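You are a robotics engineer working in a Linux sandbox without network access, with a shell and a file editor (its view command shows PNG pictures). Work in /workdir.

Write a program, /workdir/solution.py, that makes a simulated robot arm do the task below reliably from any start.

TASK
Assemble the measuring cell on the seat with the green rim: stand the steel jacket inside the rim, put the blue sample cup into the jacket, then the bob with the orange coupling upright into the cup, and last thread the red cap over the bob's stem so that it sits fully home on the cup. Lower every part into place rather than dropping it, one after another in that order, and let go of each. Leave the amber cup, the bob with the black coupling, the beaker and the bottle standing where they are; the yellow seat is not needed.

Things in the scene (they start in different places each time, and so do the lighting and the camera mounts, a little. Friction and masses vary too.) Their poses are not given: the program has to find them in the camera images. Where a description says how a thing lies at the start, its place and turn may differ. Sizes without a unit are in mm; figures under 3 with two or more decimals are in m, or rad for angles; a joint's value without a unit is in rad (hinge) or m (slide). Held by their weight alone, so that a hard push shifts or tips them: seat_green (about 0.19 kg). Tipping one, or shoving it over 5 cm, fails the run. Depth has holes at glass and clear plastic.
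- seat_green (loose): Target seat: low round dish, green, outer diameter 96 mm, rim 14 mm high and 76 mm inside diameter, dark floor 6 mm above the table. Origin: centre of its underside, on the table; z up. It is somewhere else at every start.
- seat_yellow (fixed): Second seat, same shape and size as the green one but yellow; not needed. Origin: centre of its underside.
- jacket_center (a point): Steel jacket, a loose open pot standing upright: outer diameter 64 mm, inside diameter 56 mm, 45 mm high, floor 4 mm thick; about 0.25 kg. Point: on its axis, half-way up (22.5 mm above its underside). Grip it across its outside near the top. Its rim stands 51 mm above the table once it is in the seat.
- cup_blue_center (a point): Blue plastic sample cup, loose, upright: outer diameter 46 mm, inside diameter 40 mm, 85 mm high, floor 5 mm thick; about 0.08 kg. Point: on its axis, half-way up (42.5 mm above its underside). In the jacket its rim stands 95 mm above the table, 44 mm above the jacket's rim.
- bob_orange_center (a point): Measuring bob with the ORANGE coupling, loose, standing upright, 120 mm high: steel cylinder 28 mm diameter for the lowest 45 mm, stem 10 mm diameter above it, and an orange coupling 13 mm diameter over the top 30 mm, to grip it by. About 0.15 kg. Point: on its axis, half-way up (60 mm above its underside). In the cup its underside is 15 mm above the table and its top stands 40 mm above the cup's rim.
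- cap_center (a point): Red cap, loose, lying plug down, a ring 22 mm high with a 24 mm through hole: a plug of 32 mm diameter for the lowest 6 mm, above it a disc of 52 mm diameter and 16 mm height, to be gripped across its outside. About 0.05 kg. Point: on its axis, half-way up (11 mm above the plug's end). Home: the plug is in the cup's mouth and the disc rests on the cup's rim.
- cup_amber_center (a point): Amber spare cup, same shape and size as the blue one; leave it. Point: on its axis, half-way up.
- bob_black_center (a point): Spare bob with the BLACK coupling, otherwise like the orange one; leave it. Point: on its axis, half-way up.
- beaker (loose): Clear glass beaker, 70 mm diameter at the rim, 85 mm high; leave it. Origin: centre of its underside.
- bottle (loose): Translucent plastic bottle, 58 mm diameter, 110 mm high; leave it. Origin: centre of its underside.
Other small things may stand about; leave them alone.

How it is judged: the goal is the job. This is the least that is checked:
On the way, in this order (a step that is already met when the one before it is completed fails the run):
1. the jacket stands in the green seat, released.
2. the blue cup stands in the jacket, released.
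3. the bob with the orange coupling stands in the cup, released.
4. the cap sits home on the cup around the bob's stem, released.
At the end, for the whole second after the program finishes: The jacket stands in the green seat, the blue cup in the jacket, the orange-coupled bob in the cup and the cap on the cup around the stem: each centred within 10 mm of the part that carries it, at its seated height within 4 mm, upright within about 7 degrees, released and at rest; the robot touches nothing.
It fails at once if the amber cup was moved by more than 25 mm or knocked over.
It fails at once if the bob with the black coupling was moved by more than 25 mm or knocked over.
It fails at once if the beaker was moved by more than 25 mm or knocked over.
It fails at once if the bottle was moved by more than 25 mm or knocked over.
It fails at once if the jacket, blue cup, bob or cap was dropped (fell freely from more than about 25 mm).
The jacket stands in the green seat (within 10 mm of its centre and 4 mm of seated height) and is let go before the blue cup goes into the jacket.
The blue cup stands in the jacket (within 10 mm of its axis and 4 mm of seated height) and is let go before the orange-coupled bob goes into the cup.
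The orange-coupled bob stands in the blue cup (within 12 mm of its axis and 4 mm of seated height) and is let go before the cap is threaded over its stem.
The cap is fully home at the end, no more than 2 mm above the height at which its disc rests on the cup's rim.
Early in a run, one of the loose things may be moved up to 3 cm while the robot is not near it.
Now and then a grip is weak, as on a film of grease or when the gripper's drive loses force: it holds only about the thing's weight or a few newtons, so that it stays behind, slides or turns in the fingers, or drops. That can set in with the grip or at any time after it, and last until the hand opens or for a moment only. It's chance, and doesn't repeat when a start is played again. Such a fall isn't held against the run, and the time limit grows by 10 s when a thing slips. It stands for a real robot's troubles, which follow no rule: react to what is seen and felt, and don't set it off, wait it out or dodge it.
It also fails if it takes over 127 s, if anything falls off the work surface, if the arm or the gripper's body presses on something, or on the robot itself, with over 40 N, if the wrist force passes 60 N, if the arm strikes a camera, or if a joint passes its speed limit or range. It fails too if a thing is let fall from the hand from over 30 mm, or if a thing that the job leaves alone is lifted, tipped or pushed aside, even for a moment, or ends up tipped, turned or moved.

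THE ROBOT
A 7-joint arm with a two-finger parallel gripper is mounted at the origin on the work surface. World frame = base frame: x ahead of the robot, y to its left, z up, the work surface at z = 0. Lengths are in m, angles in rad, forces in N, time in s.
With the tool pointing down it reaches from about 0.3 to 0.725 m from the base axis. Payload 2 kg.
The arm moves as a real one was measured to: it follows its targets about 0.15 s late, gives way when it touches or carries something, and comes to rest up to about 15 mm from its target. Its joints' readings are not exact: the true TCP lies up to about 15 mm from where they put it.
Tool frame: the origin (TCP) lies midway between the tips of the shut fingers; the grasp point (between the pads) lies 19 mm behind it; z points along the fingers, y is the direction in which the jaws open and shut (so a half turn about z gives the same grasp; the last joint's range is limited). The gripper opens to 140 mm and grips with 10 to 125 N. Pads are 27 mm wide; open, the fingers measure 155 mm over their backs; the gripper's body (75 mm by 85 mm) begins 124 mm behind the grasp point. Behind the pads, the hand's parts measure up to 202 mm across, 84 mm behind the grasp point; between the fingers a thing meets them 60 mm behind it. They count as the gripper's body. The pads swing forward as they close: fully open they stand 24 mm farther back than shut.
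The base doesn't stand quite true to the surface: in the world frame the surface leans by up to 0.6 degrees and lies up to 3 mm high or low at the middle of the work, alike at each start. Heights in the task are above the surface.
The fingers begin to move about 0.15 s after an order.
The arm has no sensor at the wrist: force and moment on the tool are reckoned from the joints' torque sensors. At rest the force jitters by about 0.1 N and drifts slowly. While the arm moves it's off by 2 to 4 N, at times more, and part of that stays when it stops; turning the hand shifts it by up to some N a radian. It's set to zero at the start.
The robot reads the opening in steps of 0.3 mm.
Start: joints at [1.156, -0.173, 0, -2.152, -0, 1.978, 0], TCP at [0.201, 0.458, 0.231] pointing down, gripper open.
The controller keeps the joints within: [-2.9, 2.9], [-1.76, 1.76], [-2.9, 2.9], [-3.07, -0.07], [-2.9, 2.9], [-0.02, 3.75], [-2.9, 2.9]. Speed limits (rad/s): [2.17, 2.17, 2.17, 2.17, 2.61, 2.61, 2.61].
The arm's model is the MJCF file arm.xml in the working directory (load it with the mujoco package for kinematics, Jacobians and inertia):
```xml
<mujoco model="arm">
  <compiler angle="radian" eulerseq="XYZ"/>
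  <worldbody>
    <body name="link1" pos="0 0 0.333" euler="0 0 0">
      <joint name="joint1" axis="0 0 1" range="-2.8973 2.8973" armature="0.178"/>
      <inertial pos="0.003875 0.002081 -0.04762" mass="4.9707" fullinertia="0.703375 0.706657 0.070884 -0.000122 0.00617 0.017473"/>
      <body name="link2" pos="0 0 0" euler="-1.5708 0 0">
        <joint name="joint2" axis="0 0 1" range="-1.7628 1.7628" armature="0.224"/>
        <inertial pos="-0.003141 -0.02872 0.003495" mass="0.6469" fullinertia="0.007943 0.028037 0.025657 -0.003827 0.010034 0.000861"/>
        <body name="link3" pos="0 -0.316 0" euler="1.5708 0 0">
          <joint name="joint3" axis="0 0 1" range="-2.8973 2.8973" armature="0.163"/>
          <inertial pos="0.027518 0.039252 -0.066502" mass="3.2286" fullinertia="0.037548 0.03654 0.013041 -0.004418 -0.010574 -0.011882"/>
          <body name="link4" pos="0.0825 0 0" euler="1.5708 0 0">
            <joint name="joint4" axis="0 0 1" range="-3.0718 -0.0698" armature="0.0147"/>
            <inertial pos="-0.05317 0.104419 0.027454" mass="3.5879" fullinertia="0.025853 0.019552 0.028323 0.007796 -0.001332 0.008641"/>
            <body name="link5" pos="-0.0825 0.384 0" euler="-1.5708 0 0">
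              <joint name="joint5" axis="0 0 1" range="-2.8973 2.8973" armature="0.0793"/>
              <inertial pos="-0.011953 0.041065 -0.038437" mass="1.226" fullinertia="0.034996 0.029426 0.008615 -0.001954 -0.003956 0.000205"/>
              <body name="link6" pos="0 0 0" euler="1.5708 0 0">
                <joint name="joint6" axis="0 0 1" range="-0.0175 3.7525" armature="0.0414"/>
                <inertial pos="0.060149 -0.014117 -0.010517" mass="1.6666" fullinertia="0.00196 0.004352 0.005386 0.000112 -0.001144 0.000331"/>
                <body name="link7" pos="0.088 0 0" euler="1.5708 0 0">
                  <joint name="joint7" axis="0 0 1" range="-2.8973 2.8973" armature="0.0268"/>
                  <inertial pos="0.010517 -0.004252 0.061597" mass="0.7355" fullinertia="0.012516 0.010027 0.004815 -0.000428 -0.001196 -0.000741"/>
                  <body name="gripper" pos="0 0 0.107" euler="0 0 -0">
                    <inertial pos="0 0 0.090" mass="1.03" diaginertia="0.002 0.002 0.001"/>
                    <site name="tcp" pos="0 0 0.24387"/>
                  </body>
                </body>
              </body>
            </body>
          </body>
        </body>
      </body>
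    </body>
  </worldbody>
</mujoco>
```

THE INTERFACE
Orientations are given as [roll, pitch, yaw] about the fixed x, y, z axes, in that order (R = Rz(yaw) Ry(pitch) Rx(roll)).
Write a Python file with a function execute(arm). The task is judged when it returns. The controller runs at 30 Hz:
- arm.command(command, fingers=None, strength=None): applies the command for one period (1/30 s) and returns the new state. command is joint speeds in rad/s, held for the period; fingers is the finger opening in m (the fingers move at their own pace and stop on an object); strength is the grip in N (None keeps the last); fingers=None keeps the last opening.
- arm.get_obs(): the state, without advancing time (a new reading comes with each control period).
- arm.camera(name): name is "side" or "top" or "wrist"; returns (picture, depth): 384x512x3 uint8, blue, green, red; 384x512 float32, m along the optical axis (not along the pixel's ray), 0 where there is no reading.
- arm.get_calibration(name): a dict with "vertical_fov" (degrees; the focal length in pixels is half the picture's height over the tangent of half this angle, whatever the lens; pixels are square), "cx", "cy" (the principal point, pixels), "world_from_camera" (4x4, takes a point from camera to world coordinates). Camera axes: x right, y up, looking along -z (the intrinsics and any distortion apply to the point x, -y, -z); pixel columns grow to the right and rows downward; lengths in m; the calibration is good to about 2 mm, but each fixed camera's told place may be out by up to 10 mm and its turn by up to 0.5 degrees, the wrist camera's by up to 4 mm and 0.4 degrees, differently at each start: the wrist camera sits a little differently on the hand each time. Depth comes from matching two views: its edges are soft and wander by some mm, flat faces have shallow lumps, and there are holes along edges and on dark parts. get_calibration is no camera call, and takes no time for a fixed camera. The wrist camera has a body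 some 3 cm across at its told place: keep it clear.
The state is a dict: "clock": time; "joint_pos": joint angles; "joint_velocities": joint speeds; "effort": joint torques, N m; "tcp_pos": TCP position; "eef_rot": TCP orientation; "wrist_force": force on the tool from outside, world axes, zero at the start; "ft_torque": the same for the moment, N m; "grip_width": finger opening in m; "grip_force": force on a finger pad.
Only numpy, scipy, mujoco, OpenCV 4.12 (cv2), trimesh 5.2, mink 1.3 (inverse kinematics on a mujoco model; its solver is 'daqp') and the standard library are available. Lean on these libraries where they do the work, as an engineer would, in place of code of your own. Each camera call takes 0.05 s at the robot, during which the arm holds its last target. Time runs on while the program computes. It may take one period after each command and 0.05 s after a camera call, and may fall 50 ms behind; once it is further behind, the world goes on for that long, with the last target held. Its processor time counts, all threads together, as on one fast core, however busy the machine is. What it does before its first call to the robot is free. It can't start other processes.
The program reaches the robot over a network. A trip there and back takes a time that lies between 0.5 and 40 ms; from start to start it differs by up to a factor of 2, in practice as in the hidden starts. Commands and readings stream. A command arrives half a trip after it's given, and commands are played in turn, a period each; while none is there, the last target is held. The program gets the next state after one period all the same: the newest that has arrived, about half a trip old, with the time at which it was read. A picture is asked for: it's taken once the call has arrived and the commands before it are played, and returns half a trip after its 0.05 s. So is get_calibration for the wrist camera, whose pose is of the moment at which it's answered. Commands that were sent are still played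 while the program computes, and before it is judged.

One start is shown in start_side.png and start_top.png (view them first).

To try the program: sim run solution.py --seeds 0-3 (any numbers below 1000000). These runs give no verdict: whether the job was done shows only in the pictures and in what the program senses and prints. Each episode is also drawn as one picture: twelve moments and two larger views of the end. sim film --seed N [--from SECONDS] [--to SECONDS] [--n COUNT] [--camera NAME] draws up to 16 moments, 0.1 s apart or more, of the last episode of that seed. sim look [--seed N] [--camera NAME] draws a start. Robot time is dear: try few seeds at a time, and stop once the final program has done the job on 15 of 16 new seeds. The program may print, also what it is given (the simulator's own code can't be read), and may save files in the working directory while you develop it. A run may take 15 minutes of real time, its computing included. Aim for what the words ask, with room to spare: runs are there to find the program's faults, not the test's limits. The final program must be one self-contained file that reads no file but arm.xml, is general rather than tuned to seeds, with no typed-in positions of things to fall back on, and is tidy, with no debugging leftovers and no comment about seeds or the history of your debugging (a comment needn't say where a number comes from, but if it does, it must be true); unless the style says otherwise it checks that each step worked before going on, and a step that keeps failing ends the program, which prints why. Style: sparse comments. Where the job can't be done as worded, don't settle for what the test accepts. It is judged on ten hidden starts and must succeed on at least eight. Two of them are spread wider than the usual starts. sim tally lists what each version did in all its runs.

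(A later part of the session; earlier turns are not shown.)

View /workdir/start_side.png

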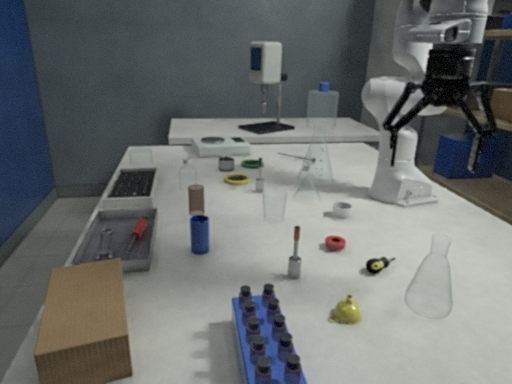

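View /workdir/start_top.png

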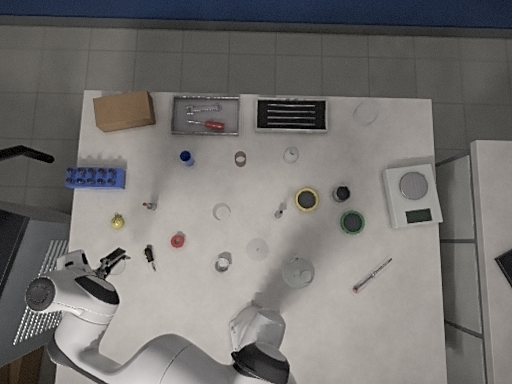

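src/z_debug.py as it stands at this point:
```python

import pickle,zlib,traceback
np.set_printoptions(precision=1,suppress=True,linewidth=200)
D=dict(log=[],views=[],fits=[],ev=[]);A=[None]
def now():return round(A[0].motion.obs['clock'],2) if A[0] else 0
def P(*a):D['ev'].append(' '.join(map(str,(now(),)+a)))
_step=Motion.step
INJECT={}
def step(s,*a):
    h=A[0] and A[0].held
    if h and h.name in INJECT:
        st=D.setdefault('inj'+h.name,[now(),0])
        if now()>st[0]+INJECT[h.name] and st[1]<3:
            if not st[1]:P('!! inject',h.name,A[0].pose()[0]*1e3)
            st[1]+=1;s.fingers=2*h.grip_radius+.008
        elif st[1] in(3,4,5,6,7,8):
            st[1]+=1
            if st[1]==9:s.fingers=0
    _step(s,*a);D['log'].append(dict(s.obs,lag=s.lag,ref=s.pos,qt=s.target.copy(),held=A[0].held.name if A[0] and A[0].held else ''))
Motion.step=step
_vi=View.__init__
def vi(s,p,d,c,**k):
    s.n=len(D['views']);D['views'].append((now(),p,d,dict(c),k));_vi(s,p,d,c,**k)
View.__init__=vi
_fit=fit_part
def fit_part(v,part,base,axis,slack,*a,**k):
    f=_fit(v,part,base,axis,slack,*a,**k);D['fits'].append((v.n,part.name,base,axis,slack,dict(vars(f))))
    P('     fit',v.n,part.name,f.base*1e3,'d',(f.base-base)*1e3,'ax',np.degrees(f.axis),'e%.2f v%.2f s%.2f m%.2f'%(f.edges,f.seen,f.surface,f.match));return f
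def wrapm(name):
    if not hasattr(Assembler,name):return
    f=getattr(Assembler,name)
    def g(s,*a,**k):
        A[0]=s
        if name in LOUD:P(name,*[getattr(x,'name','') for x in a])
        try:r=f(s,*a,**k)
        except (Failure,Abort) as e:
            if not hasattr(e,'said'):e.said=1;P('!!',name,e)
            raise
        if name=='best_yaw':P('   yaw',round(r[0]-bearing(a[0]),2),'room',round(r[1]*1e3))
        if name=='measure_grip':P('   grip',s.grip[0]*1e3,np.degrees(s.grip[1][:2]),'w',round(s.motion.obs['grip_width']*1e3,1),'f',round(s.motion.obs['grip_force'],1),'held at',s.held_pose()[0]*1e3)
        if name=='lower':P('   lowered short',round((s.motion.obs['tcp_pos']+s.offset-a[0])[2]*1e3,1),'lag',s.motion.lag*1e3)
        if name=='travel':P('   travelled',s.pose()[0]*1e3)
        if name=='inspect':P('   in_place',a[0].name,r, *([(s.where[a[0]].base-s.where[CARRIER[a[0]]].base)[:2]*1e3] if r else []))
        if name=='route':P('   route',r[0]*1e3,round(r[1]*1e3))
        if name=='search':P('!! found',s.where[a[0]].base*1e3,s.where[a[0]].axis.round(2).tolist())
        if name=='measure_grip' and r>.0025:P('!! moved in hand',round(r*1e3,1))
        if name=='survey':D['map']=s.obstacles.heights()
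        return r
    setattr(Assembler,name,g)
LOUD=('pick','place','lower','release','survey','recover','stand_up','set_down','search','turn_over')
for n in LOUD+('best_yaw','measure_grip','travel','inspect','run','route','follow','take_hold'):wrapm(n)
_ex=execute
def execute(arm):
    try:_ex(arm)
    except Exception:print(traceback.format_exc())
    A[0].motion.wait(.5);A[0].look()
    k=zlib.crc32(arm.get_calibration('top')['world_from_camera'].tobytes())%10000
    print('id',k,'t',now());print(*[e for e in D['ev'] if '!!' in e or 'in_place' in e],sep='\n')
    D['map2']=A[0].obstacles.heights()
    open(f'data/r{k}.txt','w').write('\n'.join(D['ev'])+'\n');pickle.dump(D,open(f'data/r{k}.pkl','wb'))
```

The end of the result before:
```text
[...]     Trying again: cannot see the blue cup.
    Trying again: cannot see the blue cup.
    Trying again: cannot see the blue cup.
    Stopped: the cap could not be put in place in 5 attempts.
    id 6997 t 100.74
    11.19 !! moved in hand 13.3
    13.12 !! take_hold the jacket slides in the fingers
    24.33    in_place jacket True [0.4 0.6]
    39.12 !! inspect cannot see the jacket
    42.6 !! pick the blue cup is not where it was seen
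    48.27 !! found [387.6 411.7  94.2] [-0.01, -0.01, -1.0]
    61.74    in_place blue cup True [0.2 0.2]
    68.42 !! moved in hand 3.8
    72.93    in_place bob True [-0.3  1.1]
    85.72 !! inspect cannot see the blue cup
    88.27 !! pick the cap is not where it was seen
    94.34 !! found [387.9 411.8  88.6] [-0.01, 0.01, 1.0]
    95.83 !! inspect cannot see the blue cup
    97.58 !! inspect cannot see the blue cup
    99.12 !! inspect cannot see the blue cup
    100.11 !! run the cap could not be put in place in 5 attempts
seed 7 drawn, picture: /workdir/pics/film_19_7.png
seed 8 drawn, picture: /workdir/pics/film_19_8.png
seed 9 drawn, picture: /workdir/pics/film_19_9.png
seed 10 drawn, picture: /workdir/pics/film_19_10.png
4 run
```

```bash
cd /workdir; grep -B14 -A3 "moved in hand" data/r8260.txt data/r6997.txt | cut -d- -f2- | cut -c1-150; python - <<'E'
import re,glob,collections,numpy as np
S=collections.defaultdict(list)
for k in (4624,6706,8260,6997):
    for l in open(f'data/r{k}.txt'):
        if '!!' in l and 'moved' not in l:break
        m=re.search(r'fit \d+ ([a-z ]+) \[.* e(\S+) v(\S+) s(\S+) m(\S+)',l)
        if m:S[m[1]].append([float(x) for x in m.groups()[1:]])
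for n,v in S.items():print(n,len(v),np.percentile(v,[0,10,50],axis=0).round(2).tolist())
E
grep -A12 "pick bob" data/r4624.txt|head -5; sed -n '/43.97/,$p' data/r4624.txt | head -40
```

```text
18.97    yaw 0.0 room 34
19.63      fit 18 blue cup [411.1 330.5  -0. ] d [-0.   0.3 -0. ] ax [-0.  -0.  57.3] e0.97 v0.88 s1.00 m0.91
21.62      fit 19 blue cup [411.8 331.2   8.6] d [-0.   0.2 -4. ] ax [-0.1 -0.3 57.3] e0.87 v0.76 s1.00 m0.94
21.62      fit 19 blue cup [411.8 331.2   8.7] d [-0.   0.2  1.1] ax [-0.1 -0.3 57.3] e0.88 v0.74 s1.00 m0.95
21.62      fit 19 blue cup [411.2 331.    8.6] d [ 7.7  6.6 -0. ] ax [ 0.4 -0.1 57.3] e0.86 v0.73 s1.00 m0.95
21.62      fit 19 blue cup [412.2 331.4   8.6] d [-7.9 -6.2 -0.1] ax [-0.4 -0.5 57.3] e0.89 v0.75 s1.00 m0.94
21.62      fit 19 blue cup [411.5 331.3   7.2] d [-0.3  0.3  9.6] ax [ 0.2 -0.3 57.3] e0.88 v0.73 s1.00 m0.97
21.62      fit 19 blue cup [410.8 330.9   7.7] d [8.8 7.8 8.9] ax [ 0.8  0.1 57.3] e0.81 v0.76 s1.00 m0.92
21.62      fit 19 blue cup [412.4 331.5   7.2] d [-9.2 -7.4  8.3] ax [-0.7 -0.6 57.3] e0.89 v0.70 s1.00 m0.85
21.62      fit 19 blue cup [411.3 331.3  -3.6] d [-0.5  0.2  8.8] ax [ 0.3 -0.3 57.3] e0.30 v0.62 s1.00 m0.96
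21.62      fit 19 blue cup [410.1 330.5   4. ] d [ 9.6  8.6 15. ] ax [ 1.6  0.6 57.3] e0.59 v0.79 s1.00 m0.94
21.62      fit 19 blue cup [414.2 332.3  -5.9] d [-9.  -7.8  5. ] ax [-2.2 -1.4 57.2] e0.21 v0.48 s1.00 m0.77
21.62      fit 19 blue cup [411.6 331.3   8.6] d [ 0.1 -0.   1.4] ax [ 0.  -0.4 57.3] e0.88 v0.75 s1.00 m0.94
21.62    grip [ 0.1 -0.4 52.5] [-0.1  0.3] w 44.6 f 6.4 held at [411.6 331.3   8.6]
data/r8260.txt:21.62 !! moved in hand 4.0
21.62 place blue cup
21.62    yaw -0.0 room 71
21.62    route [-40.   0.] 161
-
7.88    yaw -0.0 room 64
8.68      fit 11 jacket [524.  281.5  -0. ] d [ 0.1  0.1 -0. ] ax [-0.  -0.  57.3] e0.99 v0.95 s1.00 m0.90
11.19      fit 12 jacket [525.1 281.3  -0.1] d [ -0.4  -0.4 -13.3] ax [-0.2 -0.2 57.3] e0.96 v0.82 s1.00 m0.92
11.19      fit 12 jacket [525.1 281.3  -0.1] d [-0.4 -0.5 -8.2] ax [-0.4 -0.2 57.3] e0.95 v0.83 s1.00 m0.93
11.19      fit 12 jacket [524.8 281.1   0.1] d [ 2.3  1.  -8.4] ax [ 0.3  0.2 57.3] e0.98 v0.81 s1.00 m0.92
11.19      fit 12 jacket [525.6 281.4  -0.1] d [-3.  -2.  -8.6] ax [-1.3 -0.6 57.3] e0.73 v0.78 s1.00 m0.80
11.19      fit 12 jacket [525.1 281.3  -0.1] d [-0.4 -0.5  1.8] ax [-0.4 -0.3 57.3] e0.95 v0.84 s1.00 m0.93
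11.19      fit 12 jacket [524.9 281.2  -0.1] d [4.2 2.  1.3] ax [ 0.  -0.1 57.3] e0.95 v0.81 s1.00 m0.93
11.19      fit 12 jacket [525.4 281.5  -0.1] d [-4.9 -2.8  1.1] ax [-0.8 -0.7 57.3] e0.96 v0.83 s1.00 m0.94
11.19      fit 12 jacket [525.3 281.4  -2. ] d [-0.3 -0.3  9.9] ax [-0.3 -0.2 57.3] e1.00 v0.81 s1.00 m0.71
11.19      fit 12 jacket [521.6 279.8  -3.9] d [2.6 1.5 7.2] ax [ 5.   2.3 57. ] e0.76 v0.84 s1.00 m0.52
11.19      fit 12 jacket [527.9 282.8  -3. ] d [-4.2 -2.5  8.1] ax [-9.1 -4.1 56.4] e0.98 v0.75 s1.00 m0.48
11.19      fit 12 jacket [525.1 281.3  -0.1] d [-0.3 -0.2  0. ] ax [-0.4 -0.3 57.3] e0.97 v0.83 s1.00 m0.93
11.19    grip [-0.6  0.2 25.6] [-0.2  0.2] w 62.0 f 8.6 held at [525.1 281.3  -0.1]
data/r6997.txt:11.19 !! moved in hand 13.3
11.19 lower  
12.79    lowered short -3.5 lag [ 0.1  0.1 -2.4]
12.79 release
-
65.77    route [0. 0.] 237
67.75    travelled [387.6 414.9 237.3]
68.42      fit 42 bob [387.8 414.8 108.5] d [ 1.2  0.5 -3.6] ax [-0.7 -0.  57.3] e1.00 v0.49 s1.00 m0.91
68.42      fit 42 bob [387.7 414.9 108.6] d [1.1 0.6 1.5] ax [-0.6 -0.1 57.3] e1.00 v0.49 s1.00 m0.90
68.42      fit 42 bob [371.8 399.5 110.3] d [-2.2 -1.2  1.3] ax [ 7.1  7.8 56.3] e0.84 v0.72 s0.51 m0.57
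68.42      fit 42 bob [389.7 417.1 108.9] d [ -9.6 -10.8  -0. ] ax [-1.9 -1.4 57.2] e1.00 v0.29 s1.00 m0.79
68.42      fit 42 bob [387.7 414.7 108.1] d [ 1.1  0.5 11. ] ax [-0.6  0.  57.3] e1.00 v0.48 s1.00 m0.57
68.42      fit 42 bob [372.1 399.3  97.9] d [-0.5  0.  -1.3] ax [ 7.2  7.9 56.3] e0.81 v0.72 s0.53 m0.29
68.42      fit 42 bob [394.8 423.3 103.7] d [-5.8 -6.   4.6] ax [-8.7 -8.9 55.9] e0.76 v0.39 s0.76 m0.40
68.42      fit 42 bob [381.9 412.8  86.3] d [-4.7 -1.4 -0.8] ax [-1.8 -2.2 57.2] e0.75 v0.74 s0.72 m0.26
68.42      fit 42 bob [371.9 398.7  87.6] d [ 0.6  0.9 -1.8] ax [ 6.3  9.  56.2] e0.83 v0.69 s0.56 m0.28
68.42      fit 42 bob [401.9 430.8  89.3] d [0. 0. 0.] ax [-7.7 -8.3 56.2] e0.00 v0.00 s0.00 m0.00
68.42      fit 42 bob [387.9 414.8 108.6] d [0. 0. 0.] ax [-0.8 -0.  57.3] e1.00 v0.48 s1.00 m0.91
68.42    grip [ 1.8  0.7 91.9] [-1.  -0.6] w 10.2 f 49.1 held at [387.9 414.8 108.6]
data/r6997.txt:68.42 !! moved in hand 3.8
68.42      fit 42 blue cup [387.8 415.2   9.7] d [0.2 0.4 0. ] ax [ 0.   0.  57.3] e1.00 v0.45 s1.00 m0.62
69.06 lower  
71.62    lowered short -0.3 lag [ 0.1 -0.6 -4. ]
cap 27 [[0.0, 0.0, 0.0, 0.0], [0.58, 0.49, 1.0, 0.38], [1.0, 0.82, 1.0, 0.81]]
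green seat 20 [[0.89, 0.48, 1.0, 0.73], [0.92, 0.48, 1.0, 0.77], [1.0, 0.99, 1.0, 0.8]]
jacket 62 [[0.22, 0.39, 1.0, 0.33], [0.79, 0.48, 1.0, 0.47], [0.98, 0.83, 1.0, 0.82]]
bob 51 [[0.0, 0.0, 0.0, 0.0], [0.0, 0.0, 0.0, 0.0], [0.81, 0.46, 1.0, 0.51]]
blue cup 41 [[0.21, 0.41, 1.0, 0.65], [0.86, 0.59, 1.0, 0.73], [0.96, 0.75, 1.0, 0.9]]
32.42 pick bob
32.42    yaw 0.0 room 57
32.42    route [0. 0.] 170
33.65    travelled [ 551.1 -101.9  170. ]
34.18      fit 23 bob [ 552.2 -102.6    0. ] d [-2.  -0.8  0. ] ax [-0.  -0.  57.3] e0.85 v0.82 s1.00 m0.88
43.97 !! inspect cannot see the blue cup
43.97 recover bob
44.95 pick bob
44.95    yaw 0.0 room 55
44.95    route [0. 0.] 170
45.72    travelled [ 552.5 -103.1  170. ]
46.12      fit 29 bob [ 552.5 -103.1    0. ] d [ 0. -0.  0.] ax [ 0.  -0.5 57.3] e0.00 v1.00 s0.16 m0.00
46.12      fit 29 bob [ 552.5 -103.1    0. ] d [ 0. -0.  0.] ax [ 0.  -0.7 57.3] e0.00 v1.00 s0.16 m0.00
46.12 !! pick the bob is not where it was seen
46.12 recover bob
47.11 search bob
49.46      fit 31 bob [ 576.5 -256.9   17.1] d [ 0.1  2.3 -2.2] ax [ 7.7 11.6 55.6] e0.89 v0.73 s1.00 m0.29
49.46      fit 31 bob [ 569.1 -238.2   19.7] d [4.2 2.2 0.4] ax [12.1  1.9 56. ] e0.76 v0.70 s0.94 m0.29
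49.46      fit 31 bob [ 596.3 -259.3   17.8] d [-3.1 -0.  -1.5] ax [-3.1 13.8 55.5] e0.81 v0.67 s0.94 m0.31
49.46      fit 31 bob [ 578.  -243.6   16.8] d [-5.9 -3.2  0.9] ax [ 7.   4.6 56.7] e0.95 v0.54 s1.00 m0.32
49.46      fit 31 bob [ 554.  -269.3   32.3] d [ 4.1  5.  -0.9] ax [20.5 19.3 49.9] e0.65 v0.98 s0.67 m0.30
49.46      fit 31 bob [ 572.3 -245.1   16.8] d [-5.7 -1.5 -0. ] ax [ 9.8  5.3 56.2] e0.94 v0.66 s1.00 m0.31
49.46      fit 31 bob [ 575.1 -256.9   14.3] d [-1.3  0.  -2.8] ax [ 8.2 11.3 55.6] e0.86 v0.74 s1.00 m0.23
49.46      fit 31 bob [ 594.5 -259.8   17. ] d [-1.8 -0.5 -0.8] ax [-1.9 13.1 55.7] e0.94 v0.68 s1.00 m0.31
50.77      fit 32 bob [ 580.5 -215.7   17.7] d [ 1.6 -0.7 -1.6] ax [  6.1 -10.5  56. ] e0.92 v0.71 s1.00 m0.33
50.77      fit 32 bob [ 570.6 -227.    17.7] d [ 3.3  2.9 -1.6] ax [12.4  1.6 55.9] e0.87 v0.72 s0.78 m0.19
50.77      fit 32 bob [ 592.9 -236.3   15.3] d [-1.5  1.6 -0.6] ax [-0.4  0.3 57.3] e0.98 v0.62 s1.00 m0.54
50.77      fit 32 bob [ 595.4 -214.4   19.5] d [-2.5  0.6  0.2] ax [ -6.9 -12.4  55.5] e0.84 v0.65 s0.76 m0.23
50.77      fit 32 bob [ 577.2 -252.1   18. ] d [-1.7  4.7 -1.3] ax [ 8.5  9.5 55.9] e0.91 v0.56 s1.00 m0.33
50.77      fit 32 bob [ 591.8 -235.1   15.2] d [-1.1  1.1 -0. ] ax [ 0.2 -0.3 57.3] e0.94 v0.60 s1.00 m0.47
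50.77      fit 32 bob [ 580.5 -215.1   17.7] d [-0.1  0.6  0. ] ax [  6.2 -10.4  56. ] e0.88 v0.73 s1.00 m0.29
50.77      fit 32 bob [ 576.1 -248.7   17.3] d [-1.1  3.3 -0.7] ax [ 8.6  6.9 56.2] e0.90 v0.58 s1.00 m0.32
55.37      fit 36 bob [ 584.  -217.4    8. ] d [ 1.2  4.4 -5.2] ax [ 1.2 -3.  57.2] e0.65 v0.90 s1.00 m0.23
55.37      fit 36 bob [ 581.9 -192.5   16.4] d [ 2.7  6.4 -0.3] ax [ 10.3 -17.6  53.6] e0.74 v1.00 s0.87 m0.17
55.37      fit 36 bob [ 552.1 -220.9   12.4] d [-3.6  0.9 -4.2] ax [18.1 -3.1 54.3] e0.64 v1.00 s0.94 m0.20
55.37      fit 36 bob [ 599.8 -201.7   12. ] d [ 1.5  1.2 -4.7] ax [ -5.6 -12.5  55.6] e0.74 v0.98 s1.00 m0.18
55.37      fit 36 bob [ 579.7 -228.   134.5] d [-3.  -6.3  1.3] ax [ -1.2   6.1 -57. ] e0.58 v0.87 s0.86 m0.21
55.37      fit 36 bob [ 584.7 -216.3    7.8] d [ 0.7  1.  -0.2] ax [ 0.8 -3.7 57.2] e0.66 v0.92 s1.00 m0.23
55.37      fit 36 bob [ 600.1 -200.7   11.6] d [ 0.3  1.1 -0.4] ax [ -1.7 -13.2  55.7] e0.73 v0.98 s0.92 m0.18
55.37      fit 36 bob [ 551.4 -219.8   10.3] d [-0.7  1.1 -2.1] ax [18.8 -4.1 54. ] e0.62 v1.00 s0.94 m0.22
56.62      fit 37 bob [ 567.6 -234.6   18.1] d [ 0.9 -0.7 -1. ] ax [14.2 -1.  55.5] e0.80 v0.71 s1.00 m0.25
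56.62      fit 37 bob [ 565.5 -203.4   15.4] d [-0.7  3.6 -3.8] ax [  9.6 -13.6  54.8] e0.73 v1.00 s0.95 m0.15
56.62      fit 37 bob [ 578.7 -224.3   11.7] d [-3.1  1.6 -4. ] ax [ 3.6  2.7 57.1] e0.94 v0.75 s0.81 m0.25
56.62      fit 37 bob [ 571.1 -249.8   14.7] d [-3.2  3.  -4.4] ax [ 7.6 15.4 54.7] e0.91 v0.69 s0.79 m0.13
56.62      fit 37 bob [ 543.8 -233.3   30.6] d [ 5.3  0.6 -2.5] ax [27.8 -1.4 50.1] e0.68 v0.98 s0.68 m0.26
```

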